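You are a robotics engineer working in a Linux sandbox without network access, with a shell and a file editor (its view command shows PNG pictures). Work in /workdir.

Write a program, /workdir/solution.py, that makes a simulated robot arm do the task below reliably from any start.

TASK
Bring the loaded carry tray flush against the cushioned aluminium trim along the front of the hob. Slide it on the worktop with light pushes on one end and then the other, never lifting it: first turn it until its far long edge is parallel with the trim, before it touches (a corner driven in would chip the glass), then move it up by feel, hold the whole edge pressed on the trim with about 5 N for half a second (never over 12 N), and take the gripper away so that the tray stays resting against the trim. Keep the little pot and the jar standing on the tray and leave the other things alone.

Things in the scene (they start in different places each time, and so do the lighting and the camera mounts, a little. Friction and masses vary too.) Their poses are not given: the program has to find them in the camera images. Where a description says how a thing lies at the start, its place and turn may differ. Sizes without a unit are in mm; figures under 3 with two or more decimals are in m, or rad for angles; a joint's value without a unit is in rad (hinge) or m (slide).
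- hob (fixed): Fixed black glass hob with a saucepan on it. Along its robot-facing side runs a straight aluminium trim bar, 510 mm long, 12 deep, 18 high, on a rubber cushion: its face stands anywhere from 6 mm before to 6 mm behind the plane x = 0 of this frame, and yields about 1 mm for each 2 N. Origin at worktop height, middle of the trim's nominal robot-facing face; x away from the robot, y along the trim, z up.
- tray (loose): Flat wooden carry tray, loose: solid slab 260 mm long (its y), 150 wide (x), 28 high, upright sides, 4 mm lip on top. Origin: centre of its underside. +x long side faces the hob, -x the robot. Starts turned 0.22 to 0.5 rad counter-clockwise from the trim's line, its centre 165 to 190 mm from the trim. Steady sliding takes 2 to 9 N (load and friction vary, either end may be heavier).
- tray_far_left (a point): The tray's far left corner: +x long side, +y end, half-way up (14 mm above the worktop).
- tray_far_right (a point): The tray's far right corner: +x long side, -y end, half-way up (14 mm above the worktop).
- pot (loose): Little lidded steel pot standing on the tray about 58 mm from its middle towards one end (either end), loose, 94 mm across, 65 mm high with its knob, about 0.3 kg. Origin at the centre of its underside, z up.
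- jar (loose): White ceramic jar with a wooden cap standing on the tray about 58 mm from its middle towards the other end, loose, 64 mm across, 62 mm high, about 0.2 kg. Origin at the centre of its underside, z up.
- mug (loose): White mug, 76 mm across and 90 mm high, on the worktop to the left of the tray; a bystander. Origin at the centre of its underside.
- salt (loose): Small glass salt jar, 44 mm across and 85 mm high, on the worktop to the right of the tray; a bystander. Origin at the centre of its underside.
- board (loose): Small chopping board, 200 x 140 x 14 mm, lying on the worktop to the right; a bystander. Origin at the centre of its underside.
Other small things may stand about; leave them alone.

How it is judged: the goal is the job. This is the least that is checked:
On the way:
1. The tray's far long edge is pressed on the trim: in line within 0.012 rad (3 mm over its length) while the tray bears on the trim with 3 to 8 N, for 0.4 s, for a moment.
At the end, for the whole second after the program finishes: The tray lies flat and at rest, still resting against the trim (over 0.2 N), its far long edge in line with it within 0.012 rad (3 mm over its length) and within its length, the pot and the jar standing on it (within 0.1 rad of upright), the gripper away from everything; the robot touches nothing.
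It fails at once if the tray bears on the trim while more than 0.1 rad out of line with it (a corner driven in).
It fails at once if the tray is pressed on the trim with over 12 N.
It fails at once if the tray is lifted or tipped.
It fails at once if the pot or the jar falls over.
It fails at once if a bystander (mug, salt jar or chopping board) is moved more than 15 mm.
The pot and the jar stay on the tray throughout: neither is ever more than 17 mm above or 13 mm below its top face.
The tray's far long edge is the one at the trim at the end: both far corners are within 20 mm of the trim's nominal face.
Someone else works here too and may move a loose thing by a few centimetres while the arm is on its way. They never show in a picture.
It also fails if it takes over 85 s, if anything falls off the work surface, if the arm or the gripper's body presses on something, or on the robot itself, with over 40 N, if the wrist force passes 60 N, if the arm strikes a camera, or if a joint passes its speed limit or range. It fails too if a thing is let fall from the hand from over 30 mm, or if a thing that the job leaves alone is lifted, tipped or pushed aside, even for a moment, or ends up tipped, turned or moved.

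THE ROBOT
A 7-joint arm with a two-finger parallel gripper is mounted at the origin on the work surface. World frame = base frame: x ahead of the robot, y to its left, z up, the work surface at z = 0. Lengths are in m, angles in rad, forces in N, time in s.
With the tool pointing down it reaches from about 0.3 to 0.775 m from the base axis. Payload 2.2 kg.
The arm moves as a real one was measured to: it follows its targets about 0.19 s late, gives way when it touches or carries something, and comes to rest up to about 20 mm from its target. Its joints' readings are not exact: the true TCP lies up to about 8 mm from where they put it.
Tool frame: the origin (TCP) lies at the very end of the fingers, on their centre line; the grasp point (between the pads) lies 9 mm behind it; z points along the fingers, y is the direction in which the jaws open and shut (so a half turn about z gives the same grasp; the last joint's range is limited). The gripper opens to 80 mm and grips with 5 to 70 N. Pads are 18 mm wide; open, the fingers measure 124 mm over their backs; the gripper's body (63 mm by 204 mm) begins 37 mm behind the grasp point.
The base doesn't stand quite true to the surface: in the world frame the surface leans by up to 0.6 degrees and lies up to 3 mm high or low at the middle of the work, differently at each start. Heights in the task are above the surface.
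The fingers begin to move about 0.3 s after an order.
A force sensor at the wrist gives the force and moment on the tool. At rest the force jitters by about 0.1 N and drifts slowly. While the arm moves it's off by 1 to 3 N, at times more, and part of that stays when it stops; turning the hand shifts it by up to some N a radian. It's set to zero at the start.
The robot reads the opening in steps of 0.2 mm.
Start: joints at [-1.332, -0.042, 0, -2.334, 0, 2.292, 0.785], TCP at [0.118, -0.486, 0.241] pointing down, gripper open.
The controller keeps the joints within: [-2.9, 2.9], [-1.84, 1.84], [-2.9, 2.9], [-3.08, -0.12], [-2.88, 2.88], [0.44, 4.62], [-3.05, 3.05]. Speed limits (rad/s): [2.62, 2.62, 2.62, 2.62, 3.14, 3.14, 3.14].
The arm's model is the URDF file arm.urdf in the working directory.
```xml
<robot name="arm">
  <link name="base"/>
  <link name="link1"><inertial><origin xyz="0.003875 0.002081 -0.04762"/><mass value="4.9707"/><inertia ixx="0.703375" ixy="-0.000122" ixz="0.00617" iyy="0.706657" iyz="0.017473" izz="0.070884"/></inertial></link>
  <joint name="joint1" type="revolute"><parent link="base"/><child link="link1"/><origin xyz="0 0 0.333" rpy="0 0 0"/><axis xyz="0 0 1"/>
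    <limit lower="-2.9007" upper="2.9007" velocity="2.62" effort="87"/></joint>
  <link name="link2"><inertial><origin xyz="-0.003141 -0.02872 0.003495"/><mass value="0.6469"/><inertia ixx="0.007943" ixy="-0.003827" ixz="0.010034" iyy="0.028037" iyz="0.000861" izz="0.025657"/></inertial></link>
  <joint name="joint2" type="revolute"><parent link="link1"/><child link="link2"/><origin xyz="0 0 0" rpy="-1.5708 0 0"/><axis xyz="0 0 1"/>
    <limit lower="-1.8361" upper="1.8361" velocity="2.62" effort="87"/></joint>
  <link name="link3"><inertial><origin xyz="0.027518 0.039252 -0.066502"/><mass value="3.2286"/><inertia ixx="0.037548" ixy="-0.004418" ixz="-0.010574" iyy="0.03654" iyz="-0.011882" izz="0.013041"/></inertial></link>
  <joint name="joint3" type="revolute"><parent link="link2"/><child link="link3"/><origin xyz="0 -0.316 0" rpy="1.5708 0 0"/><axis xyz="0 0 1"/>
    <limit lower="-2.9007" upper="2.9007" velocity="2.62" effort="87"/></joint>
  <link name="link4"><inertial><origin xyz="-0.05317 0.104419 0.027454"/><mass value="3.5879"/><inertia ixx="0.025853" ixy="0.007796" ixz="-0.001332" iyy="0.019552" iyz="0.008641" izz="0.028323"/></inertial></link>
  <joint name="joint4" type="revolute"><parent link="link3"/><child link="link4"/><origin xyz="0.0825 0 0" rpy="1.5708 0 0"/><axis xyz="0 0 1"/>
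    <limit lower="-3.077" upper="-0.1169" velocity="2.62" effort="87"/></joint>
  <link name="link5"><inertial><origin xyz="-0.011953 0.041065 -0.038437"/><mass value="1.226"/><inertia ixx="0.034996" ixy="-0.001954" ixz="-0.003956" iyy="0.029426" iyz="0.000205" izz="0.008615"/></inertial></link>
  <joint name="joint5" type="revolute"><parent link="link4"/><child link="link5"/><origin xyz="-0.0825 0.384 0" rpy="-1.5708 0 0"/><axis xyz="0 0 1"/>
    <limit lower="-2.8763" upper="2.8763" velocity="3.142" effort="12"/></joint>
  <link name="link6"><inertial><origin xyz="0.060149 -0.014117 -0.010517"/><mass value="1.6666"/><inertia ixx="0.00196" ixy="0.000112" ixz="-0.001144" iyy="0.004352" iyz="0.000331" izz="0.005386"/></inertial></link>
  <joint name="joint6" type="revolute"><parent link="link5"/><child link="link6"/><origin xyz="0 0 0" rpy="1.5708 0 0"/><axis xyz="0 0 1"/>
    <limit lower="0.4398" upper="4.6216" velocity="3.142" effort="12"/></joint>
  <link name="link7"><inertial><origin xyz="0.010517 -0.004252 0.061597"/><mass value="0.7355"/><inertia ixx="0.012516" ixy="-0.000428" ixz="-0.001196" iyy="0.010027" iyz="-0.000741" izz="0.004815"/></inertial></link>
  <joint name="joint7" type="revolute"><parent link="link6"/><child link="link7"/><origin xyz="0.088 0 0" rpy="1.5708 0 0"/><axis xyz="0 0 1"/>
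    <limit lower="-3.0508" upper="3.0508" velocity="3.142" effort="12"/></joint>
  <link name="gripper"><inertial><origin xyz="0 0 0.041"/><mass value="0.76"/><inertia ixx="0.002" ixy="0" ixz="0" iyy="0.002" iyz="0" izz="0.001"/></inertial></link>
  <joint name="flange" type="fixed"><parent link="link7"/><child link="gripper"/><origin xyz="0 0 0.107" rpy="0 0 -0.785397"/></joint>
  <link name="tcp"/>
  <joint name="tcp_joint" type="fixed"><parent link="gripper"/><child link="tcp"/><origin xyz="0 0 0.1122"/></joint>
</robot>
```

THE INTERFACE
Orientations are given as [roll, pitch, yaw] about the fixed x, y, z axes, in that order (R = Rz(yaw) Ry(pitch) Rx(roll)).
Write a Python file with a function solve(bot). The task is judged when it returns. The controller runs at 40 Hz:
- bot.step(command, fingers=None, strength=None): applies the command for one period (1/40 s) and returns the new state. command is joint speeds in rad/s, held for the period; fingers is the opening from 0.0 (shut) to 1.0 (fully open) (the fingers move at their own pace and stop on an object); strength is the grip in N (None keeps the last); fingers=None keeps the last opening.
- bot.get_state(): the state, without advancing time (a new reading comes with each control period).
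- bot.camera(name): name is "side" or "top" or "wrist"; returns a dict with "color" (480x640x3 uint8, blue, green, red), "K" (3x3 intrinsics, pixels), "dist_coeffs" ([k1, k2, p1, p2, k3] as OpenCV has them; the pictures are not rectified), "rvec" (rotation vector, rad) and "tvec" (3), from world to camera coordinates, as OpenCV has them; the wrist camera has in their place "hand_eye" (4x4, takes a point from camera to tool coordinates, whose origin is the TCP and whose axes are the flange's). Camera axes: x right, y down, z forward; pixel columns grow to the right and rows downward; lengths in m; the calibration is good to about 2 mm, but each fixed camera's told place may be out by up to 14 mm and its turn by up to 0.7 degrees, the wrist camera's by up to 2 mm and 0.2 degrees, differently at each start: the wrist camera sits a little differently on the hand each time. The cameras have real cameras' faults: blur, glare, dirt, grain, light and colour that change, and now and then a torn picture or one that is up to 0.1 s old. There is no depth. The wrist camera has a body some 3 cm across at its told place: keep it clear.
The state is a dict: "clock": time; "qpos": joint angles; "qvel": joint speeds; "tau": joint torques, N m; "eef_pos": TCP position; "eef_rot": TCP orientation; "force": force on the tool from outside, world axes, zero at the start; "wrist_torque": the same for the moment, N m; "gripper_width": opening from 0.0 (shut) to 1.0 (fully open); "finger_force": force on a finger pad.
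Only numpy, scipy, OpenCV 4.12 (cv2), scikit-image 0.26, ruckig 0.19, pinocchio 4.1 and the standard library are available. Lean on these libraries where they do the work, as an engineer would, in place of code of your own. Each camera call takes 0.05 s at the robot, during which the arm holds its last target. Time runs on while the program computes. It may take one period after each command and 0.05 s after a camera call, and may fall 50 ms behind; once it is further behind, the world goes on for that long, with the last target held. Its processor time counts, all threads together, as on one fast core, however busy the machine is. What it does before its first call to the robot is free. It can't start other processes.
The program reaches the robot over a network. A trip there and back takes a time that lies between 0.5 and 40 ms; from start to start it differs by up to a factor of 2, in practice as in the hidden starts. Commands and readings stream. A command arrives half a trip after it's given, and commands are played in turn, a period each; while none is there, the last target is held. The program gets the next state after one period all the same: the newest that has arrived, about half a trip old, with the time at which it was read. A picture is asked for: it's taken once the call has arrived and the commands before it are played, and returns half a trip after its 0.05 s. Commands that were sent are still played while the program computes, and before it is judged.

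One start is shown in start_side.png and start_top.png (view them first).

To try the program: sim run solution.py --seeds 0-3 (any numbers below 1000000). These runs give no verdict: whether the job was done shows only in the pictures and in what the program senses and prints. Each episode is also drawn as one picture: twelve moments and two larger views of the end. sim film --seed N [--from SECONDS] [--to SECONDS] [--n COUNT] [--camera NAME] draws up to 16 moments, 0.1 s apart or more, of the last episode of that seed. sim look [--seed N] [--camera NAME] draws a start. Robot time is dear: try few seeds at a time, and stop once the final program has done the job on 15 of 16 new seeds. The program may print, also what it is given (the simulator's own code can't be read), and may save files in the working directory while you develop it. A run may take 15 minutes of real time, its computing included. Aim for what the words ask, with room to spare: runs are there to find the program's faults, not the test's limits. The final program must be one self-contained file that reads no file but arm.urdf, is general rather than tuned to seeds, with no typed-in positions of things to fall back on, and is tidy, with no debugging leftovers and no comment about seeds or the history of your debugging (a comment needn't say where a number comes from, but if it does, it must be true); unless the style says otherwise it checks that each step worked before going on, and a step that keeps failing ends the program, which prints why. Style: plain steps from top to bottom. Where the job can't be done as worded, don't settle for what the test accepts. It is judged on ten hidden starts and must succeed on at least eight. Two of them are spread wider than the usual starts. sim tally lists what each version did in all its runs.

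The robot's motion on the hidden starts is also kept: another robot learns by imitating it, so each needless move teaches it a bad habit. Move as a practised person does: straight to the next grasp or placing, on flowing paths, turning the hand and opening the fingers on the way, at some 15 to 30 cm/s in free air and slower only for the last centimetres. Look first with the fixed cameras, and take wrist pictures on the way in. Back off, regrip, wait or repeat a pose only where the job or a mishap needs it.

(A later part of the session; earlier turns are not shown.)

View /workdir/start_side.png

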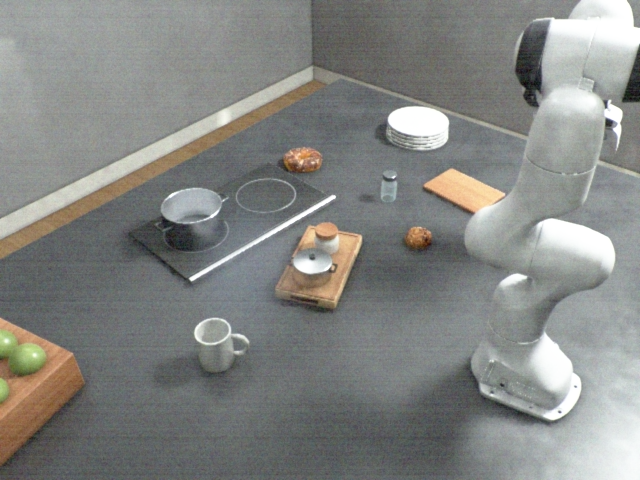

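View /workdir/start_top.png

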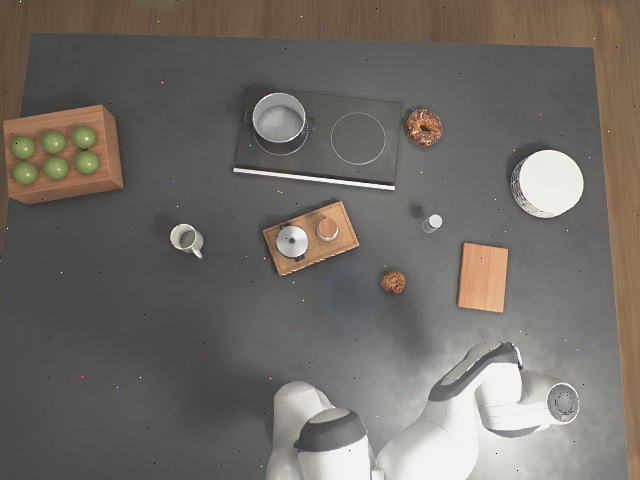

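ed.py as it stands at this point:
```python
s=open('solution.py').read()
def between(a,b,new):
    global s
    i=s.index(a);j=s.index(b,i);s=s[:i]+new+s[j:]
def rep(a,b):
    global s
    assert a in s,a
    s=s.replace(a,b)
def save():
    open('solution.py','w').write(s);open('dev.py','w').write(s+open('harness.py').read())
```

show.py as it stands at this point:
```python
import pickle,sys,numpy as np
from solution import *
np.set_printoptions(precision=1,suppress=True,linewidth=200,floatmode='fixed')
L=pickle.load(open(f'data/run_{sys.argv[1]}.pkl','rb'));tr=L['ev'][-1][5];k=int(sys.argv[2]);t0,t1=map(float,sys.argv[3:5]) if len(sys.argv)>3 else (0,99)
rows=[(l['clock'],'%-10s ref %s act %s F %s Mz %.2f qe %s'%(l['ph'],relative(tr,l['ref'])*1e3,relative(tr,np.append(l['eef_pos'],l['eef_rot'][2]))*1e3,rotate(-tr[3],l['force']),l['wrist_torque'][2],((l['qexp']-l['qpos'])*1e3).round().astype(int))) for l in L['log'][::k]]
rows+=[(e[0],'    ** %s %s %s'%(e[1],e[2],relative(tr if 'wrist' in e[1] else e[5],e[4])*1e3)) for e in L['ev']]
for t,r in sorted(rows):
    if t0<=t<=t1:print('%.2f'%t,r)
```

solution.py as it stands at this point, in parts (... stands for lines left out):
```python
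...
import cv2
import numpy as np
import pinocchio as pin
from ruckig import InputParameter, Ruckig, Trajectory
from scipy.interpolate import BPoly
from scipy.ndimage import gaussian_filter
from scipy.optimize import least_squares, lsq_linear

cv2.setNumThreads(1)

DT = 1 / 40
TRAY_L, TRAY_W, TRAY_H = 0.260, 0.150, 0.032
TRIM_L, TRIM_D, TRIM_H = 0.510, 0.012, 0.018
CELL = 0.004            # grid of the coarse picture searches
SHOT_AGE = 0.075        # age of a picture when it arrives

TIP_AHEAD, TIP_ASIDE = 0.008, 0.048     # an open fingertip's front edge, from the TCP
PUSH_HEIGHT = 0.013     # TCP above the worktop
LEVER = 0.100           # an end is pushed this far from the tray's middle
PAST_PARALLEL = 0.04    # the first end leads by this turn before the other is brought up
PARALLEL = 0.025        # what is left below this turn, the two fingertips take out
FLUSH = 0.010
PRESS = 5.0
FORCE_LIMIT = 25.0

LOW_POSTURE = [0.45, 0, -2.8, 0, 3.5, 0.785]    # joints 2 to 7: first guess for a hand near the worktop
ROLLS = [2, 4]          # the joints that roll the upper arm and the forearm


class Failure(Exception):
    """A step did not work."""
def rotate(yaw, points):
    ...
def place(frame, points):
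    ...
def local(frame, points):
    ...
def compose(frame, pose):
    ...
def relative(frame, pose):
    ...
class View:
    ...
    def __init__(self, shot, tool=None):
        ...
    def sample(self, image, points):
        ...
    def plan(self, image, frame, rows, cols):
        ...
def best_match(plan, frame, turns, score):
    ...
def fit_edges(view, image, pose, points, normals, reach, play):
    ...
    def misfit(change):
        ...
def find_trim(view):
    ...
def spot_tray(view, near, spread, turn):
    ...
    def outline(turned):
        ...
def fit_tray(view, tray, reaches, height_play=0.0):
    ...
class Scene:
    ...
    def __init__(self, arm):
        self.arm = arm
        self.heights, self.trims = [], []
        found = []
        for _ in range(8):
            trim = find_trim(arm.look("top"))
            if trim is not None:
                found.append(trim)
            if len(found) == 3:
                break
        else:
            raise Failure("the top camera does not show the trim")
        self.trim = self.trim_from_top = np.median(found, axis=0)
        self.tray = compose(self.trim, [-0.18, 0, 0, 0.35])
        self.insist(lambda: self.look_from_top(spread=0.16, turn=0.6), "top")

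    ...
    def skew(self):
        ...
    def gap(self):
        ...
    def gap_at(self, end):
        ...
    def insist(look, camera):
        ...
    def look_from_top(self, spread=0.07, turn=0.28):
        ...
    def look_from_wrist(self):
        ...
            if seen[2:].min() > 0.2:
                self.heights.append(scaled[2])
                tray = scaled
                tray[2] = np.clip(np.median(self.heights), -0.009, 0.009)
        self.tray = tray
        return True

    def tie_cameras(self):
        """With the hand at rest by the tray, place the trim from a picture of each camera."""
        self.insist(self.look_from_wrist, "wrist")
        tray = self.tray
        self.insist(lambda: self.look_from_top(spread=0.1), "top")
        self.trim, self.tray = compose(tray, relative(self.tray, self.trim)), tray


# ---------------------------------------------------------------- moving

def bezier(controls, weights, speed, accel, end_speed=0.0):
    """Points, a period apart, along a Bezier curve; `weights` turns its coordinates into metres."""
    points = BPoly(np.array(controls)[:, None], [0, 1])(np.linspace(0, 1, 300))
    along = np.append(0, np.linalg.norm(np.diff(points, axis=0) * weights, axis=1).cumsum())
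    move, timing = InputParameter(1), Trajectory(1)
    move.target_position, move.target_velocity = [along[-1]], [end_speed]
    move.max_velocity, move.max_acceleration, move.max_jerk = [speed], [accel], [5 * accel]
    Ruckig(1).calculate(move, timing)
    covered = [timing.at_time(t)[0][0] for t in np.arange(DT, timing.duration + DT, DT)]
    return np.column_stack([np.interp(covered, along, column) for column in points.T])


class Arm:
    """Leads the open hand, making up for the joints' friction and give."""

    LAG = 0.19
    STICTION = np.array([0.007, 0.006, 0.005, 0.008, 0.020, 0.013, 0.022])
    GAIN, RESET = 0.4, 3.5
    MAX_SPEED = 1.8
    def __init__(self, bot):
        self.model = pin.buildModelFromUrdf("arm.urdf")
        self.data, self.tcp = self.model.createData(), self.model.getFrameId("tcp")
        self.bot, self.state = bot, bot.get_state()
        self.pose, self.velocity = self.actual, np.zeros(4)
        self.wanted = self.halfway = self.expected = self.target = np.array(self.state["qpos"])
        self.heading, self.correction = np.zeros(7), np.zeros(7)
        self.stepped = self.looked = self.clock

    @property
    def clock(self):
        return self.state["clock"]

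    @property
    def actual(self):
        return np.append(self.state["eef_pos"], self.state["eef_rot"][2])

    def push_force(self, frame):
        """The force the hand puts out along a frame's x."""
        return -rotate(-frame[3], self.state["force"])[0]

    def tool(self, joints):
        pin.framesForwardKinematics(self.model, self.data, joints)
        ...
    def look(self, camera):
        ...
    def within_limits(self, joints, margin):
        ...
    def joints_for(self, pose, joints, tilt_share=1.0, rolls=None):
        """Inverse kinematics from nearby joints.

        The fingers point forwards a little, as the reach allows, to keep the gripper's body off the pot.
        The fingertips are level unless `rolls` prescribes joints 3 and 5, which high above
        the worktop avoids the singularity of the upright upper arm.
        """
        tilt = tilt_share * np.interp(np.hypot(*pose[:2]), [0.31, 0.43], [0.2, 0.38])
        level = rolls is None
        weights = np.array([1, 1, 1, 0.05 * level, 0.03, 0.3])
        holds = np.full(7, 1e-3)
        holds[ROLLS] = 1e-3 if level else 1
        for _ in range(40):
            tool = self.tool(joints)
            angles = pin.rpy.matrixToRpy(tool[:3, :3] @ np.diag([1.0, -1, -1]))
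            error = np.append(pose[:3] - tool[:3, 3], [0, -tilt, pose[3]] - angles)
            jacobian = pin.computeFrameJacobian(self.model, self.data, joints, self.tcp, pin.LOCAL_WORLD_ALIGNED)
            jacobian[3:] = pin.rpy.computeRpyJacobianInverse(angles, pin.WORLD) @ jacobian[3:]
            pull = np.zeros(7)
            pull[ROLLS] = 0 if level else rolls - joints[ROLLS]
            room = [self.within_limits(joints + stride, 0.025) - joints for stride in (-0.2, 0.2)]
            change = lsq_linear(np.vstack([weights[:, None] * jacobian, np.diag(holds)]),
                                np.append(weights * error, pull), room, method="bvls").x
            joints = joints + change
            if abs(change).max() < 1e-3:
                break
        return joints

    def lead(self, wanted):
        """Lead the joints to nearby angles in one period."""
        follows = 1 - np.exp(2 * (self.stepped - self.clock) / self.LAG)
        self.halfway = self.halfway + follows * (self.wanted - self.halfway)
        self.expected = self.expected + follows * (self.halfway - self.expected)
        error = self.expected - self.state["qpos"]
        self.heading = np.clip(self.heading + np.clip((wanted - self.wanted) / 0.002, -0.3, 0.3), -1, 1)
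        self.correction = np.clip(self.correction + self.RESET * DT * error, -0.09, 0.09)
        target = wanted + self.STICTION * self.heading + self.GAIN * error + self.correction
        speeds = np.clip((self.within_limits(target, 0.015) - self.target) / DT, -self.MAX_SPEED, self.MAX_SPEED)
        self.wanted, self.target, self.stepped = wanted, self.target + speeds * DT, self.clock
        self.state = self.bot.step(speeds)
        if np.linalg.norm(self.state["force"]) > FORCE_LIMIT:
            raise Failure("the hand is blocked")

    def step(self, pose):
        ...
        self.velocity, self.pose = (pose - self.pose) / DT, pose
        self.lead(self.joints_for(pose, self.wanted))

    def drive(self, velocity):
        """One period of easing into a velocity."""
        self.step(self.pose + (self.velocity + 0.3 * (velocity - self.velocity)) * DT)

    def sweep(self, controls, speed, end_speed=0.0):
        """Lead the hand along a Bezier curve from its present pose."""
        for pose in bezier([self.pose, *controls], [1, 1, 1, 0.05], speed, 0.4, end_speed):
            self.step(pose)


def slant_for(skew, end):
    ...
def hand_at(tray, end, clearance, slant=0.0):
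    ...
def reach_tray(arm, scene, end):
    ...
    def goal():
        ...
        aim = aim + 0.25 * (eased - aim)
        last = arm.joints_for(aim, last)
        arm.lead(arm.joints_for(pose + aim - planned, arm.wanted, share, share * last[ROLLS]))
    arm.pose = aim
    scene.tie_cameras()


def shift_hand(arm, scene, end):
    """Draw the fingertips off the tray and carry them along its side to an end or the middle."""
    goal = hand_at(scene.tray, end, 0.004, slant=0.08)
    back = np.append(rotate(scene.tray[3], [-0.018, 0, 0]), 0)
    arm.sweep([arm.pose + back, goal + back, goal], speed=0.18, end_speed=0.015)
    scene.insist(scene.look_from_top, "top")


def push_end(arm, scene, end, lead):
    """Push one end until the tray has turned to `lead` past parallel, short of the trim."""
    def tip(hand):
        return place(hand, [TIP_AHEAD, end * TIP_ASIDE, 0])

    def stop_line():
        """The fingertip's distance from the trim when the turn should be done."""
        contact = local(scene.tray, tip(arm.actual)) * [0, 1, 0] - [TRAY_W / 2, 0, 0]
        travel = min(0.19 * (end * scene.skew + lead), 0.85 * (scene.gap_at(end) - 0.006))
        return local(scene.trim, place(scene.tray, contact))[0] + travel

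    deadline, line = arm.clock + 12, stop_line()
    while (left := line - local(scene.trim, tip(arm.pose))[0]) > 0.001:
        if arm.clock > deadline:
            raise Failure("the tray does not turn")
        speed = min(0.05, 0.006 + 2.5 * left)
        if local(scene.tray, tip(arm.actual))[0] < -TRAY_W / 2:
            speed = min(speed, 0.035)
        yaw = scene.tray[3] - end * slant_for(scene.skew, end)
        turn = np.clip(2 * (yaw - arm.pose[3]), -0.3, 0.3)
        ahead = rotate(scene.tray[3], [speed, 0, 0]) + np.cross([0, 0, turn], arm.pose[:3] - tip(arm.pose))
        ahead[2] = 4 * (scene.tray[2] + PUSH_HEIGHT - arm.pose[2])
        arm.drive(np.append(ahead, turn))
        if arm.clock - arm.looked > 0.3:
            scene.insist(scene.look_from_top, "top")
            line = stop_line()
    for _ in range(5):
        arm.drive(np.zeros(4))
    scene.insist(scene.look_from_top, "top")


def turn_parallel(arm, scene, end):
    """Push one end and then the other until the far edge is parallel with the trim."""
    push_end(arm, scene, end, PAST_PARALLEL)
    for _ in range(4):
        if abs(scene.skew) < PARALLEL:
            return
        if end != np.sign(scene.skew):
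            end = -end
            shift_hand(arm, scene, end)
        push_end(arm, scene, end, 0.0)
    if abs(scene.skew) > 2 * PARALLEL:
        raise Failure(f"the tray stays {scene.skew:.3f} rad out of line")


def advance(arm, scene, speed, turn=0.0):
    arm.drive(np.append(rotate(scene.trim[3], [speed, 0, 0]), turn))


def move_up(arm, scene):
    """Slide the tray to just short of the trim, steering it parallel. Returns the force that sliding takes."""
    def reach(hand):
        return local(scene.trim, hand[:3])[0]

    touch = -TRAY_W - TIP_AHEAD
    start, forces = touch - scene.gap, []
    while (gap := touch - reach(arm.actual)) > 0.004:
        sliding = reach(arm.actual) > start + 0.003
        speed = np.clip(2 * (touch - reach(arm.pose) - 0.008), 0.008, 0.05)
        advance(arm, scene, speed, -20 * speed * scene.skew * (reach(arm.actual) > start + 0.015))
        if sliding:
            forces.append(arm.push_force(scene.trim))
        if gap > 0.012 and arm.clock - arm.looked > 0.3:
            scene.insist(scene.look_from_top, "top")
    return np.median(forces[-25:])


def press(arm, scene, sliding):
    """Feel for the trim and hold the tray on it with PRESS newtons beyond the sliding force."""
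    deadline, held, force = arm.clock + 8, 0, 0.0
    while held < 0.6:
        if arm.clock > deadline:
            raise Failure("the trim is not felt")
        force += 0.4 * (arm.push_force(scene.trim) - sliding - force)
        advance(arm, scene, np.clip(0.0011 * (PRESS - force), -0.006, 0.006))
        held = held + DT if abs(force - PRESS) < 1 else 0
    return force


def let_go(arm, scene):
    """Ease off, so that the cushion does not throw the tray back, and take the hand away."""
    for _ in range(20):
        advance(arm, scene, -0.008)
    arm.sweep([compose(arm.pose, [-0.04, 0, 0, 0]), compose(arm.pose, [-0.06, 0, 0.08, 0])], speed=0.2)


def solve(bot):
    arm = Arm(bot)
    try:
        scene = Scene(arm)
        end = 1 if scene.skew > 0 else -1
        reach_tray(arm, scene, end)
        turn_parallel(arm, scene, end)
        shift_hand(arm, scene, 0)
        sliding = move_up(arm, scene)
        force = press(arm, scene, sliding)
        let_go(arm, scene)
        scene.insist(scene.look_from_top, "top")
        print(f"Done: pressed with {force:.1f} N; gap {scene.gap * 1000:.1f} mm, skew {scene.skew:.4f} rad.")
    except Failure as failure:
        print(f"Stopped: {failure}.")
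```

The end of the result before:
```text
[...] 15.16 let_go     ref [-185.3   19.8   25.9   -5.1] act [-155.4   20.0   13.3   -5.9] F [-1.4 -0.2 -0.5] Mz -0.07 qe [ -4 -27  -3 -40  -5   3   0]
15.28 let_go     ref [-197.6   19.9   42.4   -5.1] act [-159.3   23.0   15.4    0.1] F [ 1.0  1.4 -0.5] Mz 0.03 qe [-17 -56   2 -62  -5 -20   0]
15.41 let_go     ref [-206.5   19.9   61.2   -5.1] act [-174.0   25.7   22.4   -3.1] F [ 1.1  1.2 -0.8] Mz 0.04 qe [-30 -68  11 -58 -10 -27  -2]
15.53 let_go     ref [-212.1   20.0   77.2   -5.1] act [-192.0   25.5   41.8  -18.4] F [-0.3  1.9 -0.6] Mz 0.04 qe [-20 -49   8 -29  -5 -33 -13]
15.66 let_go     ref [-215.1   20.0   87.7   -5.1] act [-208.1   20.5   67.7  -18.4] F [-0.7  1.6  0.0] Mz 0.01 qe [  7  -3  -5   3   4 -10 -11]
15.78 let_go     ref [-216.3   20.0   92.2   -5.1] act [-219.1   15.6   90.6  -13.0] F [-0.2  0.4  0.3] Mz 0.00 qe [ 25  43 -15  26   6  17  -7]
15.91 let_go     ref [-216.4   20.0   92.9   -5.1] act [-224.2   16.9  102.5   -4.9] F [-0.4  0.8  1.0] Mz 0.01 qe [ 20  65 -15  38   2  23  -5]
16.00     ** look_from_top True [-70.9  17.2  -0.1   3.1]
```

```bash
cd /workdir; cat > t5.py <<'E'
import pickle,sys
from solution import *
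from scipy.ndimage import gaussian_filter1d as g
np.set_printoptions(precision=4,suppress=True,linewidth=200)
L=pickle.load(open('data/run_296298.pkl','rb'));log=L['log']
class B:
    def get_state(s):return L['shots'][0][2]
A=Arm(B());a=lambda k:np.array([l[k] for l in log])
t=a('clock');T=np.arange(t[0],t[-1],.025);I=lambda x:np.column_stack([np.interp(T,t,c) for c in x.T])
q=I(a('qpos'));c=a('qcmd')[np.searchsorted(t,T+1e-6)-1];F=I(a('force'));v=g(q,2,axis=0,order=1,mode='nearest')*40;ac=g(v,1,axis=0,order=1)*40;e=g(c-q,2,axis=0)
te=np.array([pin.computeFrameJacobian(A.model,A.data,x,A.tcp,pin.LOCAL_WORLD_ALIGNED)[:3].T@-f for x,f in zip(q,F)])
for j in range(7):
    m=abs(v[:,j])>.012
    X=np.c_[v[m,j],np.sign(v[m,j]),np.ones(m.sum()),ac[m,j],te[m,j]];x=np.linalg.lstsq(X,e[m,j],rcond=None)[0];print(j,m.sum(),x,np.std(X@x-e[m,j]).round(4))
E
python3 t5.py
```

View /workdir/pics/film_16_1.png

```text
0 368 [ 0.1496  0.0165 -0.0006  0.018  -0.0008] 0.0068
1 325 [ 0.1987  0.0294 -0.0107  0.0268  0.0094] 0.0112
2 265 [ 0.2012  0.0059 -0.001   0.0165  0.0065] 0.0069
3 476 [ 0.1972  0.0195 -0.0077  0.0289  0.0097] 0.015
4 356 [ 0.1463  0.0166  0.0022  0.0127 -0.0039] 0.0035
5 449 [ 0.1831  0.0204 -0.0095  0.0159  0.0089] 0.0082
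6 298 [ 0.1137  0.0246  0.0043  0.0158 -0.    ] 0.0056
```

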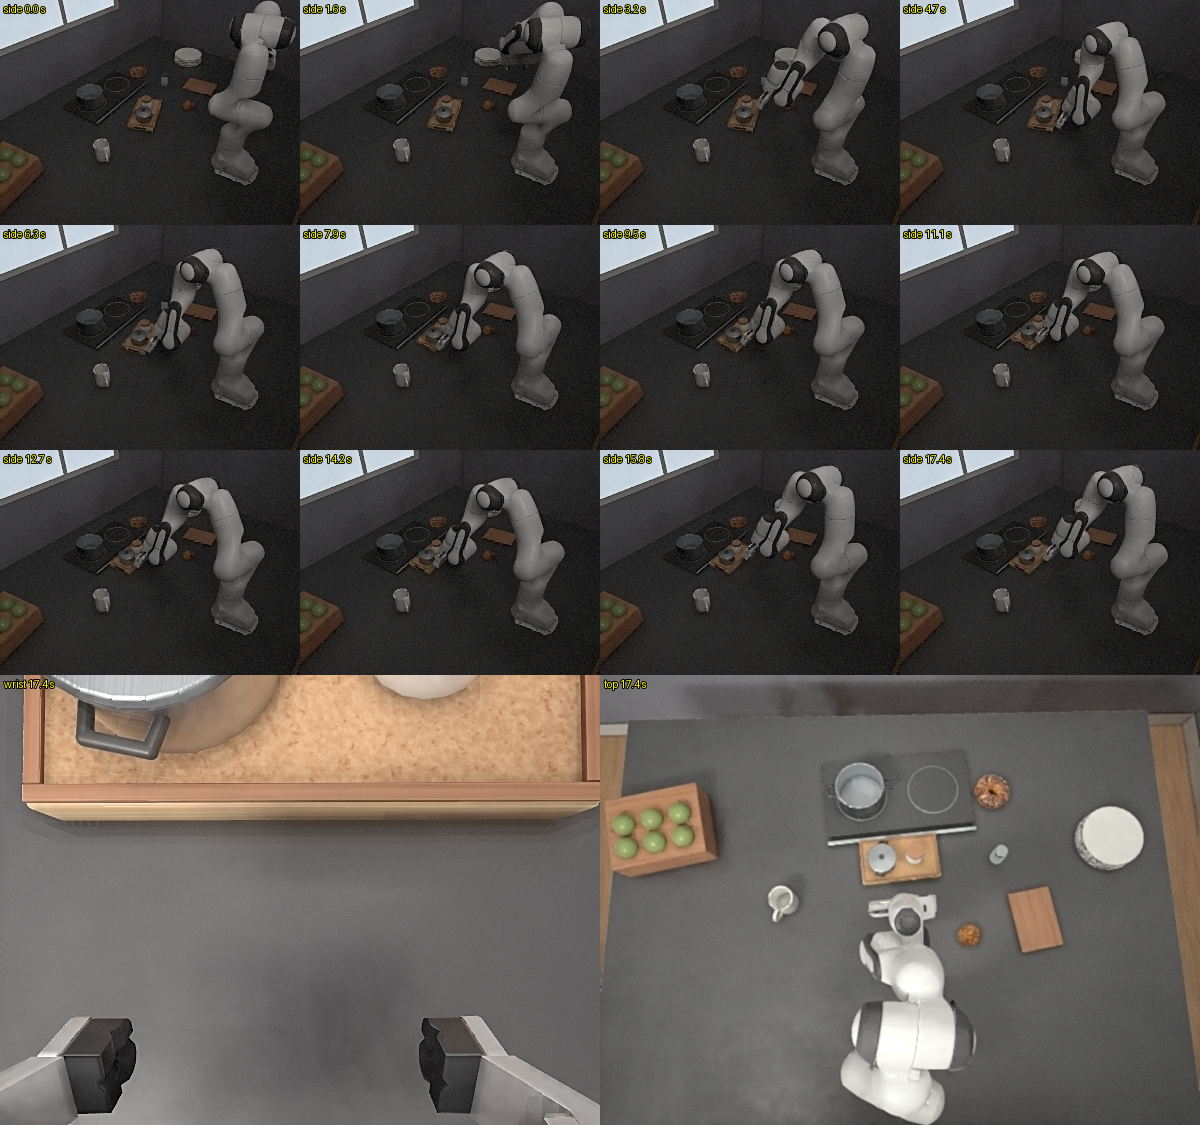

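```bash
cd /workdir; cat > e4.py <<'E'
from ed import *
import ed
rep("[0.007, 0.006, 0.005, 0.008, 0.020, 0.013, 0.022]","[0.012, 0.020, 0.006, 0.015, 0.015, 0.016, 0.020]")
rep("PAST_PARALLEL = 0.04","PAST_PARALLEL = 0.05")
rep("""FLUSH = 0.010
PRESS = 5.0
FORCE_LIMIT = 25.0
""","""FLUSH = 0.010           # largest turn from the trim's line that passes for flush
PRESS = 5.0
FORCE_LIMIT = 25.0
SENSOR_BEHIND = 0.045   # the force sensor's level distance behind the tilted hand's TCP
""")
rep("        self.stepped = self.looked = self.clock\n","        self.stepped = self.looked = self.clock\n        self.yielding, self.guarded = False, True\n")
between("    def push_force","    def tool(",'''    @property
    def push_force(self):
        """The level force that the fingertips put out forwards."""
        return -rotate(-self.pose[3], self.state["force"])[0]

    def jacobian(self, joints):
        return pin.computeFrameJacobian(self.model, self.data, joints, self.tcp, pin.LOCAL_WORLD_ALIGNED)

''')
rep("jacobian = pin.computeFrameJacobian(self.model, self.data, joints, self.tcp, pin.LOCAL_WORLD_ALIGNED)","jacobian = self.jacobian(joints)")
rep("    def lead(",'''    def give(self):
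        """The joint offset that keeps pushing fingertips from rubbing the tray up or down.

        A yielding hand also turns until both fingertips bear alike.
        """
        if self.actual[2] > TRAY_H or self.push_force < 1.5:
            return np.zeros(7)
        _, aside, up = rotate(-self.pose[3], self.state["force"])
        moment = self.state["wrist_torque"][2] - SENSOR_BEHIND * aside
        twist = [0, 0, np.clip(0.001 * (up - 1), -0.004, 0.004), 0, 0, 0.03 * moment * self.yielding]
        return np.linalg.lstsq(self.jacobian(self.wanted), twist, rcond=None)[0]

    def lead(''')
rep("/ 0.002, -0.3, 0.3)","/ 0.003, -0.25, 0.25)")
rep("        self.correction = np.clip(self.correction + self.RESET * DT * error, -0.09, 0.09)",
"        drift = self.give() + (0 if self.yielding else error)\n        self.correction = np.clip(self.correction + self.RESET * DT * drift, -0.09, 0.09)")
rep("speed, accel, end_speed=0.0):","speed, accel, start_speed=0.0, end_speed=0.0):")
rep("    move.target_position, move.target_velocity = [along[-1]], [end_speed]","    move.current_velocity, move.target_position, move.target_velocity = [start_speed], [along[-1]], [end_speed]")
rep("controls, speed, end_speed=0.0)","controls, speed, start_speed=0.0, end_speed=0.0)");rep("speed, 0.4, end_speed)","speed, 0.35, start_speed, end_speed)")
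ed.s=ed.s[:ed.s.index("def shift_hand")]+'''def shift_hand(arm, scene, end):
    """Draw the fingertips off the tray and carry them along its side to an end or the middle."""
    goal = hand_at(scene.tray, end, 0.004, slant_for(scene.skew, end))
    back = np.append(rotate(scene.tray[3], [-0.018, 0, 0]), 0)
    arm.sweep([arm.pose + back, goal + back, goal], speed=0.18, end_speed=0.02)
    scene.measure()


def push_end(arm, scene, end, lead):
    """Push one end until the tray is parallel, and by the turn `lead` further if the trim leaves room."""
    def tip(hand):
        return place(hand, [TIP_AHEAD, end * TIP_ASIDE, 0])

    def stop_line():
        """Where, on its way to the trim, the fingertip will have done the turn."""
        contact = local(scene.tray, tip(arm.actual))
        if contact[0] < -TRAY_W / 2 - 0.002:
            contact[0] = -TRAY_W / 2
        room, to_parallel = scene.gap_at(end), TRAVEL_PER_TURN * end * scene.skew
        travel = np.clip(room - 0.024, to_parallel, to_parallel + TRAVEL_PER_TURN * lead)
        return local(scene.trim, place(scene.tray, contact))[0] + min(travel, room - 0.003)

    deadline, line = arm.clock + 10, stop_line()
    while (left := line - local(scene.trim, tip(arm.pose))[0]) > 0.0008:
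        if arm.clock > deadline:
            raise Failure("the tray does not turn")
        touching = local(scene.tray, tip(arm.actual))[0] > -TRAY_W / 2
        speed = min(0.06 if touching else 0.04, 0.012 + 3 * left)
        # The nearer the other end's corner is to the trim, the more the push goes along the trim.
        outwards = np.interp(scene.gap_at(-end), [0.02, 0.05], [0.7, 0.2])
        turn = np.clip(3 * (scene.tray[3] - end * slant_for(scene.skew, end) - arm.pose[3]), -0.3, 0.3)
        ahead = rotate(scene.tray[3] + end * outwards, [speed, 0, 0])
        arm.drive(np.append(ahead + np.cross([0, 0, turn], arm.pose[:3] - tip(arm.pose)), turn))
        if arm.clock - arm.looked > 0.3:
            before = scene.skew
            scene.measure()
            line = stop_line()
            if end * (before - scene.skew) > 0.01:
                scene.turning_forces.append(arm.push_force)
    for _ in range(6):
        arm.drive(np.zeros(4))
    scene.measure()


def turn_parallel(arm, scene):
    """Push one end and then the other until the far edge is parallel with the trim."""
    for lead in (PAST_PARALLEL, 0, 0, 0, 0):
        end = np.sign(scene.skew)
        if abs(relative(hand_at(scene.tray, end, 0), arm.pose)[1]) > 0.02:
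            shift_hand(arm, scene, end)
        push_end(arm, scene, end, lead)
        if abs(scene.skew) < PARALLEL:
            return
    raise Failure(f"the tray stays {scene.skew:.3f} rad out of line")


def advance(arm, scene, speed, turn=0.0):
    arm.drive(np.append(rotate(scene.trim[3], [speed, 0, 0]), turn))


def move_up(arm, scene):
    """Slide the tray to just short of the trim with both fingertips, steering it parallel.

    Returns the force that sliding takes, or None if the tray swings out of line.
    """
    def gap(hand):
        return -local(scene.trim, hand[:3])[0] - TRAY_W - TIP_AHEAD

    deadline, first_gap, yaw = arm.clock + 10, scene.gap, scene.trim[3]
    forces, sliding = [], SLIDE_PER_TURN_FORCE * np.median(scene.turning_forces or [3.5])
    while gap(arm.actual) > 0.003:
        if arm.clock > deadline:
            raise Failure("the tray does not slide")
        speed = np.clip(3 * (gap(arm.pose) - 0.007), 0.01, 0.06 if forces else 0.035)
        advance(arm, scene, speed, 2 * (yaw - arm.pose[3]))
        if gap(arm.actual) < first_gap - 0.003:
            forces.append(arm.push_force)
        if len(forces) >= 8:
            sliding = np.median(forces[-24:])
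            if gap(arm.actual) < 0.008 and min(forces[-3:]) > sliding + 2:
                break
        if gap(arm.actual) > 0.012 and arm.clock - arm.looked > 0.3:
            scene.measure()
            if abs(scene.skew) > 0.07:
                return None
    return sliding


def press(arm, scene, sliding):
    """Feel for the trim and hold the tray on it with PRESS newtons beyond the sliding force."""
    deadline, held, force = arm.clock + 8, 0, 0.0
    while held < 0.6:
        if arm.clock > deadline:
            raise Failure("the force on the trim does not settle")
        force += 0.4 * (arm.push_force - sliding - force)
        arm.yielding |= force > 1.5
        advance(arm, scene, np.clip(0.0035 * (PRESS - force), -0.005, 0.008) * (abs(PRESS - force) > 0.4))
        held = held + DT if abs(force - PRESS) < 1 else 0
    scene.measure()
    if abs(scene.gap) > 0.01:
        raise Failure("the tray is held by something other than the trim")
    return force


def ease_off(arm, scene):
    """Let the force go slowly, so that the cushion does not throw the tray back.

    Returns whether the tray is left flush on the trim.
    """
    deadline, pressed_gap = arm.clock + 2, scene.gap
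    while arm.push_force > 1.2 and arm.clock < deadline:
        advance(arm, scene, -0.015)
    arm.yielding = False
    for _ in range(2):
        scene.measure()
        if abs(scene.skew) < FLUSH and scene.gap - pressed_gap < PRESS / TRIM_STIFFNESS:
            return True
    return False


def withdraw(arm):
    arm.yielding = arm.guarded = False
    arm.sweep([compose(arm.pose, [-0.035, 0, 0, 0]), compose(arm.pose, [-0.04, 0, 0.08, 0])],
              speed=0.2, start_speed=0.015)


def solve(bot):
    arm = Arm(bot)
    try:
        scene = Scene(arm)
        reach_tray(arm, scene, np.sign(scene.skew))
    except Failure as failure:
        print(f"Stopped: {failure}.")
        return

    try:
        for _ in range(3):
            turn_parallel(arm, scene)
            shift_hand(arm, scene, 0)
            sliding = move_up(arm, scene)
            if sliding is not None:
                break
        else:
            raise Failure("the tray keeps swinging out of line")

        for _ in range(3):
            force = press(arm, scene, sliding)
            if ease_off(arm, scene):
                break
        else:
            raise Failure("the tray does not stay flush on the trim")
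        print(f"Done: pressed with {force:.1f} N; the tray rests {abs(scene.skew):.3f} rad from the trim's line.")
    except Failure as failure:
        print(f"Stopped: {failure}.")
    withdraw(arm)
'''
rep("CELL = 0.004 ","""TRIM_STIFFNESS = 2000.0
CELL = 0.004 """)
rep("PAST_PARALLEL = 0.05","""TRAVEL_PER_TURN = 0.2   # fingertip travel for a radian of the tray's turn
SLIDE_PER_TURN_FORCE = 1.45     # sliding the whole tray takes this much more than turning it by an end
PAST_PARALLEL = 0.05""")
rep("self.heights, self.trims = [], []","self.heights, self.turning_forces = [], []")
rep("    def tie_cameras",'''    def measure(self):
        self.insist(self.look_from_top, "top")

    def tie_cameras''')
save()
E
sed -i "s/'let_go'/'ease_off'/" harness.py; python3 e4.py; sim run dev.py --seeds 7,11; python3 show.py 426416 6 3.5 99
```

```text
seed 7: ran (17.48 s, 0.07 s of it while the program computed)
  peaks (forces smoothed over 0.04 s; joint_speed as a share of its limit): {'wrist_N': 10.17, 'joint_speed': 0.35}
  printed:
     4.33 reach_tray [1.] skew 0.4463 gap 100.0  [1.8 2.9] [0.0035 0.0094 0.     0.024 ] [ 0.498 -0.007  0.002  0.419]
     7.53 push_end   [1.   0.05] skew -0.0290 gap 46.2 
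     8.92 shift_hand [-1.] skew -0.0390 gap 45.1 
     9.62 push_end   [-1.  0.] skew -0.0087 gap 43.1 
    10.73 shift_hand [0] skew 0.0038 gap 42.1 
    12.93 move_up    [] skew 0.0065 gap 23.5 4.8037
    14.59 press      [4.8] skew -0.0014 gap 1.5 5.4154
    Traceback (most recent call last):
      File "/workdir/dev.py", line 637, in solve
        try:_solve(_B(bot))
            ~~~~~~^^^^^^^^^
      File "/workdir/dev.py", line 597, in solve
        if ease_off(arm, scene):
           ~~~~~~~~^^^^^^^^^^^^
      File "/workdir/dev.py", line 612, in g
        print('%5.2f %-10s'%(arm.clock,name),np.round(a,2),'skew %.4f gap %.1f'%(scene.skew,scene.gap*1e3),'' if r is None else np.round(r,4),
                                                                                                                                ~~~~~~~~^^^^^
    numpy._core._exceptions._UFuncOutputCastingError: Cannot cast ufunc 'multiply' output from dtype('float64') to dtype('bool') with casting rule 'same_kind'
    
    tag 426416 start [-0.167 -0.045  0.     0.446]
seed 11: ran (19.0 s, 0.07 s of it while the program computed)
  peaks (forces smoothed over 0.04 s; joint_speed as a share of its limit): {'wrist_N': 12.58, 'joint_speed': 0.43}
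  printed:
     4.33 reach_tray [1.] skew 0.4876 gap 95.6  [-5.4 -3.4] [0.0205 0.0065 0.     0.0181] [ 0.465  0.022 -0.004  0.417]
     7.76 push_end   [1.   0.05] skew -0.0332 gap 48.3 
     9.18 shift_hand [-1.] skew -0.0372 gap 48.1 
     9.93 push_end   [-1.  0.] skew -0.0224 gap 46.9 
    11.04 shift_hand [0] skew 0.0026 gap 45.5 
    13.16 move_up    [] skew -0.0101 gap 27.4 6.1774
    16.12 press      [6.18] skew 0.0018 gap -2.0 4.7682
    Traceback (most recent call last):
      File "/workdir/dev.py", line 637, in solve
        try:_solve(_B(bot))
            ~~~~~~^^^^^^^^^
      File "/workdir/dev.py", line 597, in solve
        if ease_off(arm, scene):
           ~~~~~~~~^^^^^^^^^^^^
      File "/workdir/dev.py", line 612, in g
        print('%5.2f %-10s'%(arm.clock,name),np.round(a,2),'skew %.4f gap %.1f'%(scene.skew,scene.gap*1e3),'' if r is None else np.round(r,4),
                                                                                                                                ~~~~~~~~^^^^^
    numpy._core._exceptions._UFuncOutputCastingError: Cannot cast ufunc 'multiply' output from dtype('float64') to dtype('bool') with casting rule 'same_kind'
    
    tag 576836 start [-0.162 -0.037  0.     0.485]
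seed 7 drawn, picture: /workdir/pics/film_18_7.png
seed 11 drawn, picture: /workdir/pics/film_18_11.png
2 run
3.52     ** look_from_wrist True [-169.8  -45.7    2.4  444.0]
3.59 reach_tray ref [-300.1  -47.5   48.5  173.2] act [-297.2  -52.9   74.4  173.1] F [-1.0  0.9 -0.4] Mz 0.02 qe [  3  -4   4   5  10 -30   4]
3.74 reach_tray ref [-298.8  -45.2   29.8  175.9] act [-292.7  -51.4   51.0  169.3] F [-0.5  0.2  0.1] Mz 0.01 qe [  4 -24   6 -18   7 -16   0]
3.81     ** look_from_wrist True [-167.6  -44.6    2.4  443.9]
3.96 reach_tray ref [-295.7  -43.7   19.0  176.6] act [-295.6  -47.9   22.0  169.8] F [-0.8 -0.5 -0.5] Mz 0.01 qe [ -1 -47   7 -23   0 -19   1]
4.11 reach_tray ref [-294.3  -43.1   15.5  176.7] act [-295.0  -45.5   12.8  173.2] F [-0.8 -0.3 -0.6] Mz 0.02 qe [ -1 -44   5 -20   2 -19   0]
4.28     ** look_from_wrist True [-167.7  -44.6    2.4  446.3]
4.33     ** look_from_top True [-167.7  -44.6    2.4  446.3]
4.38 push_end   ref [-293.5  -42.4   15.4  177.4] act [-291.3  -43.2   11.3  176.3] F [-0.6 -0.0 -0.0] Mz 0.01 qe [  0 -23   1 -16   0  -5   0]
4.53 push_end   ref [-289.6  -39.0   15.4  181.0] act [-291.1  -43.0   11.4  176.2] F [-0.8 -0.1  0.1] Mz 0.02 qe [  1 -18   1 -13   1  -4   0]
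4.72     ** look_from_top True [-167.7  -44.6    2.4  446.0]
4.75 push_end   ref [-285.2  -35.0   15.4  183.9] act [-288.5  -39.7   12.7  177.5] F [-0.8  0.0 -0.0] Mz 0.02 qe [  3 -12   0  -4  -3  -6   3]
4.90 push_end   ref [-280.7  -31.0   15.4  185.6] act [-285.2  -35.8   13.7  181.8] F [-0.9 -0.2  0.0] Mz 0.02 qe [-1 -8 -1 -3 -7 -4  4]
5.09     ** look_from_top True [-167.7  -44.6    2.4  446.2]
5.12 push_end   ref [-276.3  -26.9   15.4  186.5] act [-279.6  -30.9   15.5  181.2] F [-2.0 -0.8 -0.7] Mz 0.05 qe [ 0  0  0  0 -4 -1 -1]
5.27 push_end   ref [-270.4  -21.5   15.4  187.1] act [-278.6  -29.3   15.8  182.2] F [-2.2 -1.5 -0.9] Mz 0.01 qe [ 1  5  2  6 -3  1  2]
5.42 push_end   ref [-263.9  -15.4   15.4  187.4] act [-275.1  -25.2   16.6  186.0] F [-2.3 -1.2 -1.3] Mz 0.06 qe [ 3 10  2 11 -1  4  5]
5.47     ** look_from_top True [-165.4  -42.9    2.4  400.9]
5.62 push_end   ref [-257.3   -9.7   15.4  180.1] act [-264.9  -14.2   16.7  188.8] F [-2.5 -1.3  0.1] Mz 0.08 qe [-6  7 -1  3 -4  5  0]
5.78 push_end   ref [-250.7   -4.0   15.4  172.0] act [-259.2   -9.1   16.4  183.6] F [-4.2 -0.8  2.4] Mz 0.15 qe [-5  3 -1  3 -3 -2  0]
5.84     ** look_from_top True [-159.0  -39.2    2.4  286.8]
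5.99 push_end   ref [-244.2    0.7   15.4  148.0] act [-251.9   -3.0   16.0  172.2] F [-4.3 -0.9  2.4] Mz 0.18 qe [-3  2 -1  3 -1 -4  0]
6.14 push_end   ref [-237.5    5.0   15.4  124.6] act [-247.0    0.2   16.0  151.6] F [-4.9 -0.1  1.4] Mz 0.23 qe [ 0  4 -2  5 -2  0  0]
6.23     ** look_from_top True [-152.0  -37.9    2.4  197.7]
6.36 push_end   ref [-230.6    8.9   15.4   98.2] act [-237.7    6.2   15.8  117.0] F [-4.6  0.2  3.2] Mz 0.19 qe [ -2   1  -5   1 -12  -3  -2]
6.51 push_end   ref [-223.6   12.5   15.4   73.1] act [-234.3    8.0   14.6   97.6] F [-5.2 -0.1  2.9] Mz 0.22 qe [ 3 -2 -5  6 -4 -9 -2]
6.62     ** look_from_top True [-144.8  -37.6    2.4  116.0]
6.72 push_end   ref [-216.3   15.8   15.4   49.5] act [-225.6   12.7   14.1   66.2] F [-4.3 -0.5  0.2] Mz -0.05 qe [-6  0  1  3 -9  5 -4]
6.88 push_end   ref [-209.5   18.6   15.4   24.8] act [-219.5   15.2   14.1   43.4] F [-4.8 -0.3  0.6] Mz -0.04 qe [-3  0  0  2 -6  6 -7]
7.02     ** look_from_top True [-133.0  -36.5    2.4   29.1]
7.09 push_end   ref [-204.5   20.6   15.4    3.3] act [-209.6   18.6   14.2   14.1] F [-4.4 -0.6 -0.1] Mz -0.20 qe [-5 -2  1 -2 -9  4 -5]
7.24 push_end   ref [-201.4   21.9   15.4  -22.9] act [-204.7   20.3   14.2   -1.0] F [-4.9 -0.0  1.2] Mz -0.15 qe [-2 -4  1 -5 -4  1 -5]
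7.39 push_end   ref [-199.9   22.6   15.4  -37.6] act [-201.8   21.5   14.3  -19.8] F [-4.1 -0.2 -0.3] Mz -0.07 qe [-1 -4  0 -4 -4  0 -1]
7.53     ** look_from_top True [-121.2  -34.9    2.4  -29.0]
7.60 shift_hand ref [-199.9   22.6   15.4  -39.2] act [-198.4   23.5   14.4  -37.4] F [-3.5 -0.4  0.0] Mz -0.13 qe [-8 -6  4 -8 -6  1 -2]
7.75 shift_hand ref [-202.9   21.7   15.4  -38.2] act [-198.2   23.6   14.3  -39.4] F [-3.8 -0.2  0.7] Mz -0.09 qe [-6 -7  3 -8 -2  1 -3]
7.90 shift_hand ref [-209.1   13.4   15.4  -30.2] act [-198.3   23.3   14.4  -39.6] F [-2.5  1.3 -1.1] Mz 0.05 qe [-12  -9   6 -16  -8   5  -2]
8.05 shift_hand ref [-215.2   -3.9   15.4  -13.8] act [-199.4   20.6   17.3  -23.7] F [-1.1  1.6 -0.2] Mz 0.05 qe [-24  -8   9 -20  -5  -3  -5]
8.20 shift_hand ref [-219.9  -27.6   15.4    8.7] act [-204.8    3.5   19.7    0.3] F [-0.3  1.3 -0.5] Mz 0.04 qe [-12  -1   6 -13   9 -11  -1]
8.35 shift_hand ref [-222.2  -52.1   15.4   31.7] act [-214.7  -28.1   18.4   16.6] F [ 0.5 -0.2 -1.3] Mz -0.00 qe [19  4  1  1 23 -8  9]
8.50 shift_hand ref [-221.6  -71.2   15.4   49.7] act [-222.7  -58.1   16.8   31.2] F [-1.3 -0.4 -0.2] Mz -0.02 qe [41  6  0 10 32 -6 14]
8.65 shift_hand ref [-218.4  -82.1   15.4   59.9] act [-223.8  -75.9   17.1   46.3] F [-0.7 -0.4 -0.0] Mz -0.01 qe [39  7 -1 11 28 -7 13]
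8.80 shift_hand ref [-214.8  -85.1   15.4   62.6] act [-221.6  -81.7   16.9   58.0] F [-0.6 -0.3  0.2] Mz 0.00 qe [21  8 -3  9 15 -1  7]
8.92     ** look_from_top True [-120.0  -34.5    2.4  -39.0]
9.02 push_end   ref [-211.6  -86.0   15.4   61.7] act [-218.3  -80.2   11.8   65.1] F [-0.6  0.7  0.1] Mz 0.02 qe [-3 -5 -4  2 -5  6  2]
9.17 push_end   ref [-206.7  -88.0   15.4   59.7] act [-214.9  -81.1   10.7   65.2] F [-0.4  0.6 -0.7] Mz 0.04 qe [ -8 -11  -3   0  -8  -1   3]
9.31     ** look_from_top True [-119.9  -34.5    2.4  -39.1]
9.38 push_end   ref [-203.1  -89.6   15.4   58.3] act [-208.5  -87.8   12.2   60.1] F [-2.3  1.2 -0.4] Mz 0.02 qe [ 0 -7 -1  0 -4  0  4]
9.53 push_end   ref [-201.7  -90.1   15.4   57.8] act [-206.5  -90.0   12.6   57.9] F [-2.5  1.1 -0.9] Mz -0.01 qe [ 2 -5 -1  1 -4  1  5]
9.62     ** look_from_top True [-118.1  -35.5    2.4   -8.7]
9.74 shift_hand ref [-202.2  -90.1   15.4   57.8] act [-204.3  -90.8   12.9   54.3] F [-2.8 -0.0 -1.3] Mz -0.09 qe [ 1 -4  0  1 -5  1  2]
9.89 shift_hand ref [-207.2  -88.2   15.4   55.5] act [-204.1  -90.8   12.8   54.5] F [-2.9 -0.3 -0.5] Mz -0.11 qe [ 1 -6  0 -2 -4  3  2]
10.04 shift_hand ref [-214.0  -77.4   15.4   42.6] act [-203.8  -90.4   13.7   49.2] F [-2.6 -0.5 -1.7] Mz -0.10 qe [ 13  -9  -4 -12   7   4  -2]
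10.19 shift_hand ref [-217.0  -60.1   15.4   21.9] act [-203.9  -84.2   18.1   28.9] F [-0.7 -1.2 -0.3] Mz -0.02 qe [ 25  -7  -8 -15  11 -12  -5]
10.34 shift_hand ref [-214.9  -43.9   15.4    2.3] act [-209.0  -63.5   19.2   15.9] F [-1.3 -0.4 -0.9] Mz -0.03 qe [  2   1  -5  -6  -9 -12  -3]
10.49 shift_hand ref [-209.3  -35.9   15.4   -7.4] act [-211.9  -37.0   18.8    4.8] F [-0.0  0.9  0.6] Mz 0.07 qe [-37   4   0   2 -27 -13 -13]
10.64 shift_hand ref [-205.3  -34.8   15.4   -8.7] act [-215.4  -24.7   15.1   -1.4] F [-1.2  1.6  0.6] Mz 0.08 qe [-47   5   2  11 -25   0 -19]
10.73     ** look_from_top True [-117.1  -35.5    2.4    3.8]
10.86 move_up    ref [-202.1  -34.8   15.4   -7.5] act [-210.6  -36.9   11.5  -23.6] F [-0.8 -0.4  0.4] Mz -0.03 qe [-16  -5  13   5  -7   4 -15]
11.01 move_up    ref [-197.1  -34.8   15.4   -5.4] act [-204.8  -40.0   12.2  -28.2] F [-0.1  0.2 -0.3] Mz -0.01 qe [ -6  -7  12   1  -5  -2 -13]
11.10     ** look_from_top True [-117.5  -35.5    2.4    3.0]
11.22 move_up    ref [-191.9  -34.8   15.4   -3.8] act [-199.8  -37.8   13.0   -0.3] F [-4.2 -1.1  1.9] Mz -0.06 qe [-6 -3 11  3  3  1  3]
11.38 move_up    ref [-186.7  -34.8   15.4   -2.7] act [-199.4  -37.8   12.8    5.4] F [-6.7 -1.1  3.1] Mz -0.16 qe [-4  0 10 13  7 -4  5]
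11.47     ** look_from_top True [-116.3  -35.3    2.4    3.0]
11.59 move_up    ref [-180.2  -34.8   15.4   -1.9] act [-191.4  -36.8   13.9    9.2] F [-3.7 -1.0 -2.1] Mz -0.10 qe [3 5 3 9 8 9 8]
11.74 move_up    ref [-173.9  -34.8   15.4   -1.3] act [-183.3  -35.8   14.5   10.6] F [-4.1 -0.8 -1.8] Mz -0.06 qe [3 3 1 2 7 9 9]
11.83     ** look_from_top True [-98.4 -31.9   2.4   6.5]
11.96 move_up    ref [-169.9  -34.8   15.4   -0.9] act [-172.9  -35.1   14.2   10.7] F [-4.4  0.0  0.3] Mz -0.04 qe [ 3 -6  0 -5  7 -2  8]
12.11 move_up    ref [-167.6  -34.8   15.4   -0.6] act [-170.1  -35.1   14.2   10.4] F [-4.7 -0.0  0.3] Mz -0.02 qe [ 3 -5  0 -4  6 -3  7]
12.26 move_up    ref [-166.0  -34.8   15.4   -0.4] act [-168.4  -35.1   14.4    9.9] F [-4.3 -0.1 -0.3] Mz -0.02 qe [ 3 -3  0 -2  6  0  7]
12.41 move_up    ref [-164.5  -34.8   15.4   -0.3] act [-166.7  -35.1   14.4    9.6] F [-4.8 -0.0 -0.4] Mz -0.01 qe [ 3 -3 -1 -1  6  0  6]
12.56 move_up    ref [-163.0  -34.8   15.4   -0.2] act [-164.9  -35.1   14.4    9.4] F [-5.0  0.0  0.0] Mz -0.00 qe [ 3 -3 -1 -1  5 -2  6]
12.71 move_up    ref [-161.5  -34.8   15.4   -0.1] act [-163.3  -35.0   14.4    9.2] F [-4.9  0.4  0.4] Mz -0.01 qe [ 3 -4 -1 -1  5 -3  6]
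12.86 move_up    ref [-160.0  -34.8   15.4   -0.1] act [-161.7  -35.0   14.4    9.0] F [-4.6  0.3  0.0] Mz -0.01 qe [ 3 -3 -1 -2  5 -2  6]
13.01 press      ref [-158.5  -34.8   15.4   -0.1] act [-160.2  -34.9   14.4    8.8] F [-5.1  0.2  0.3] Mz -0.01 qe [ 3 -3 -1 -2  5 -1  6]
13.16 press      ref [-157.3  -34.8   15.4   -0.1] act [-159.6  -35.0   14.4    8.1] F [-6.3  0.9  1.3] Mz 0.04 qe [ 3 -2 -2  0  4 -1  6]
13.31 press      ref [-156.1  -34.8   15.4   -0.1] act [-159.3  -35.0   14.4    6.4] F [-6.6  0.9  1.2] Mz 0.08 qe [ 3 -1 -2  3  4 -2  4]
13.46 press      ref [-154.9  -34.8   15.4   -0.1] act [-158.5  -34.8   14.5    5.4] F [-7.2  1.1  1.3] Mz 0.06 qe [ 3  0 -2  4  4  0  4]
13.61 press      ref [-153.7  -34.8   15.4   -0.1] act [-158.1  -34.6   14.5    4.9] F [-7.7  1.2  1.4] Mz 0.03 qe [ 4  2 -3  6  3  0  3]
13.76 press      ref [-152.6  -34.8   15.4   -0.1] act [-157.6  -34.5   14.5    4.2] F [-8.3  1.0  1.6] Mz 0.00 qe [ 4  3 -3  8  3  1  2]
13.91 press      ref [-151.7  -34.8   15.4   -0.1] act [-157.1  -34.4   14.5    3.1] F [-9.1  1.3  2.0] Mz -0.03 qe [ 4  4 -3 10  3  1  1]
14.06 press      ref [-151.3  -34.8   15.4   -0.1] act [-157.0  -34.4   14.5    2.4] F [-9.6  1.4  2.5] Mz -0.02 qe [ 4  5 -4 12  2  1  1]
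14.21 press      ref [-151.2  -34.8   15.4   -0.1] act [-156.8  -34.4   14.5    1.8] F [-10.2   1.2   2.9] Mz 0.00 qe [ 4  5 -4 12  2  1  1]
14.36 press      ref [-151.3  -34.8   15.4   -0.1] act [-156.7  -34.4   14.5    1.4] F [-10.4   1.2   2.9] Mz 0.02 qe [ 4  6 -4 13  1  1  1]
14.51 press      ref [-151.5  -34.8   15.4   -0.1] act [-156.7  -34.4   14.5    1.0] F [-10.1   1.3   2.7] Mz 0.03 qe [ 4  6 -4 13  1  1  1]
14.59     ** look_from_top True [-76.5 -30.3   2.4  -1.4]
14.72 ease_off   ref [-152.8  -34.8   15.4   -0.1] act [-156.7  -34.4   14.5    0.6] F [-10.0   1.4   2.6] Mz 0.05 qe [ 4  5 -4 12  0  2  1]
14.87 ease_off   ref [-154.9  -34.8   15.4   -0.1] act [-156.7  -34.4   14.5    0.4] F [-9.0  1.3  2.1] Mz 0.07 qe [ 4  4 -4  9  0  4  1]
15.02 ease_off   ref [-157.2  -34.8   15.4   -0.1] act [-156.7  -34.4   15.0    0.1] F [-7.9  1.0 -3.1] Mz 0.07 qe [ 4  4 -4  4  0  8  1]
15.17 ease_off   ref [-159.4  -34.8   15.4   -0.1] act [-156.4  -34.4   15.8   -1.4] F [-7.0  0.9 -4.8] Mz 0.04 qe [ 3  3 -3 -2  0 12  0]
15.32 ease_off   ref [-161.7  -34.8   15.4   -0.1] act [-156.6  -34.5   16.4   -1.9] F [-5.7  0.5 -3.8] Mz 0.04 qe [ 3  3 -3 -7  0 13  0]
15.47 ease_off   ref [-163.9  -34.8   15.4   -0.1] act [-156.7  -34.6   17.0   -2.3] F [-4.8  0.5 -3.2] Mz 0.04 qe [  3   0  -3 -10   0   8   0]
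15.62 ease_off   ref [-166.2  -34.8   15.4   -0.1] act [-156.9  -34.5   17.6   -2.9] F [-4.0  0.1 -2.4] Mz 0.04 qe [  3  -2  -3 -14   0   4  -1]
15.77 ease_off   ref [-168.4  -34.8   15.4   -0.1] act [-157.1  -34.5   18.1   -3.5] F [-2.6  0.0 -1.4] Mz 0.03 qe [  3  -4  -2 -18   0   1  -1]
15.92 ease_off   ref [-170.7  -34.8   15.4   -0.1] act [-157.3  -34.4   18.7   -4.1] F [-1.5  0.2 -0.8] Mz 0.02 qe [  3  -6  -2 -22   0  -3  -2]
16.11     ** look_from_top True [-76.4 -30.2   2.4  -1.4]
```

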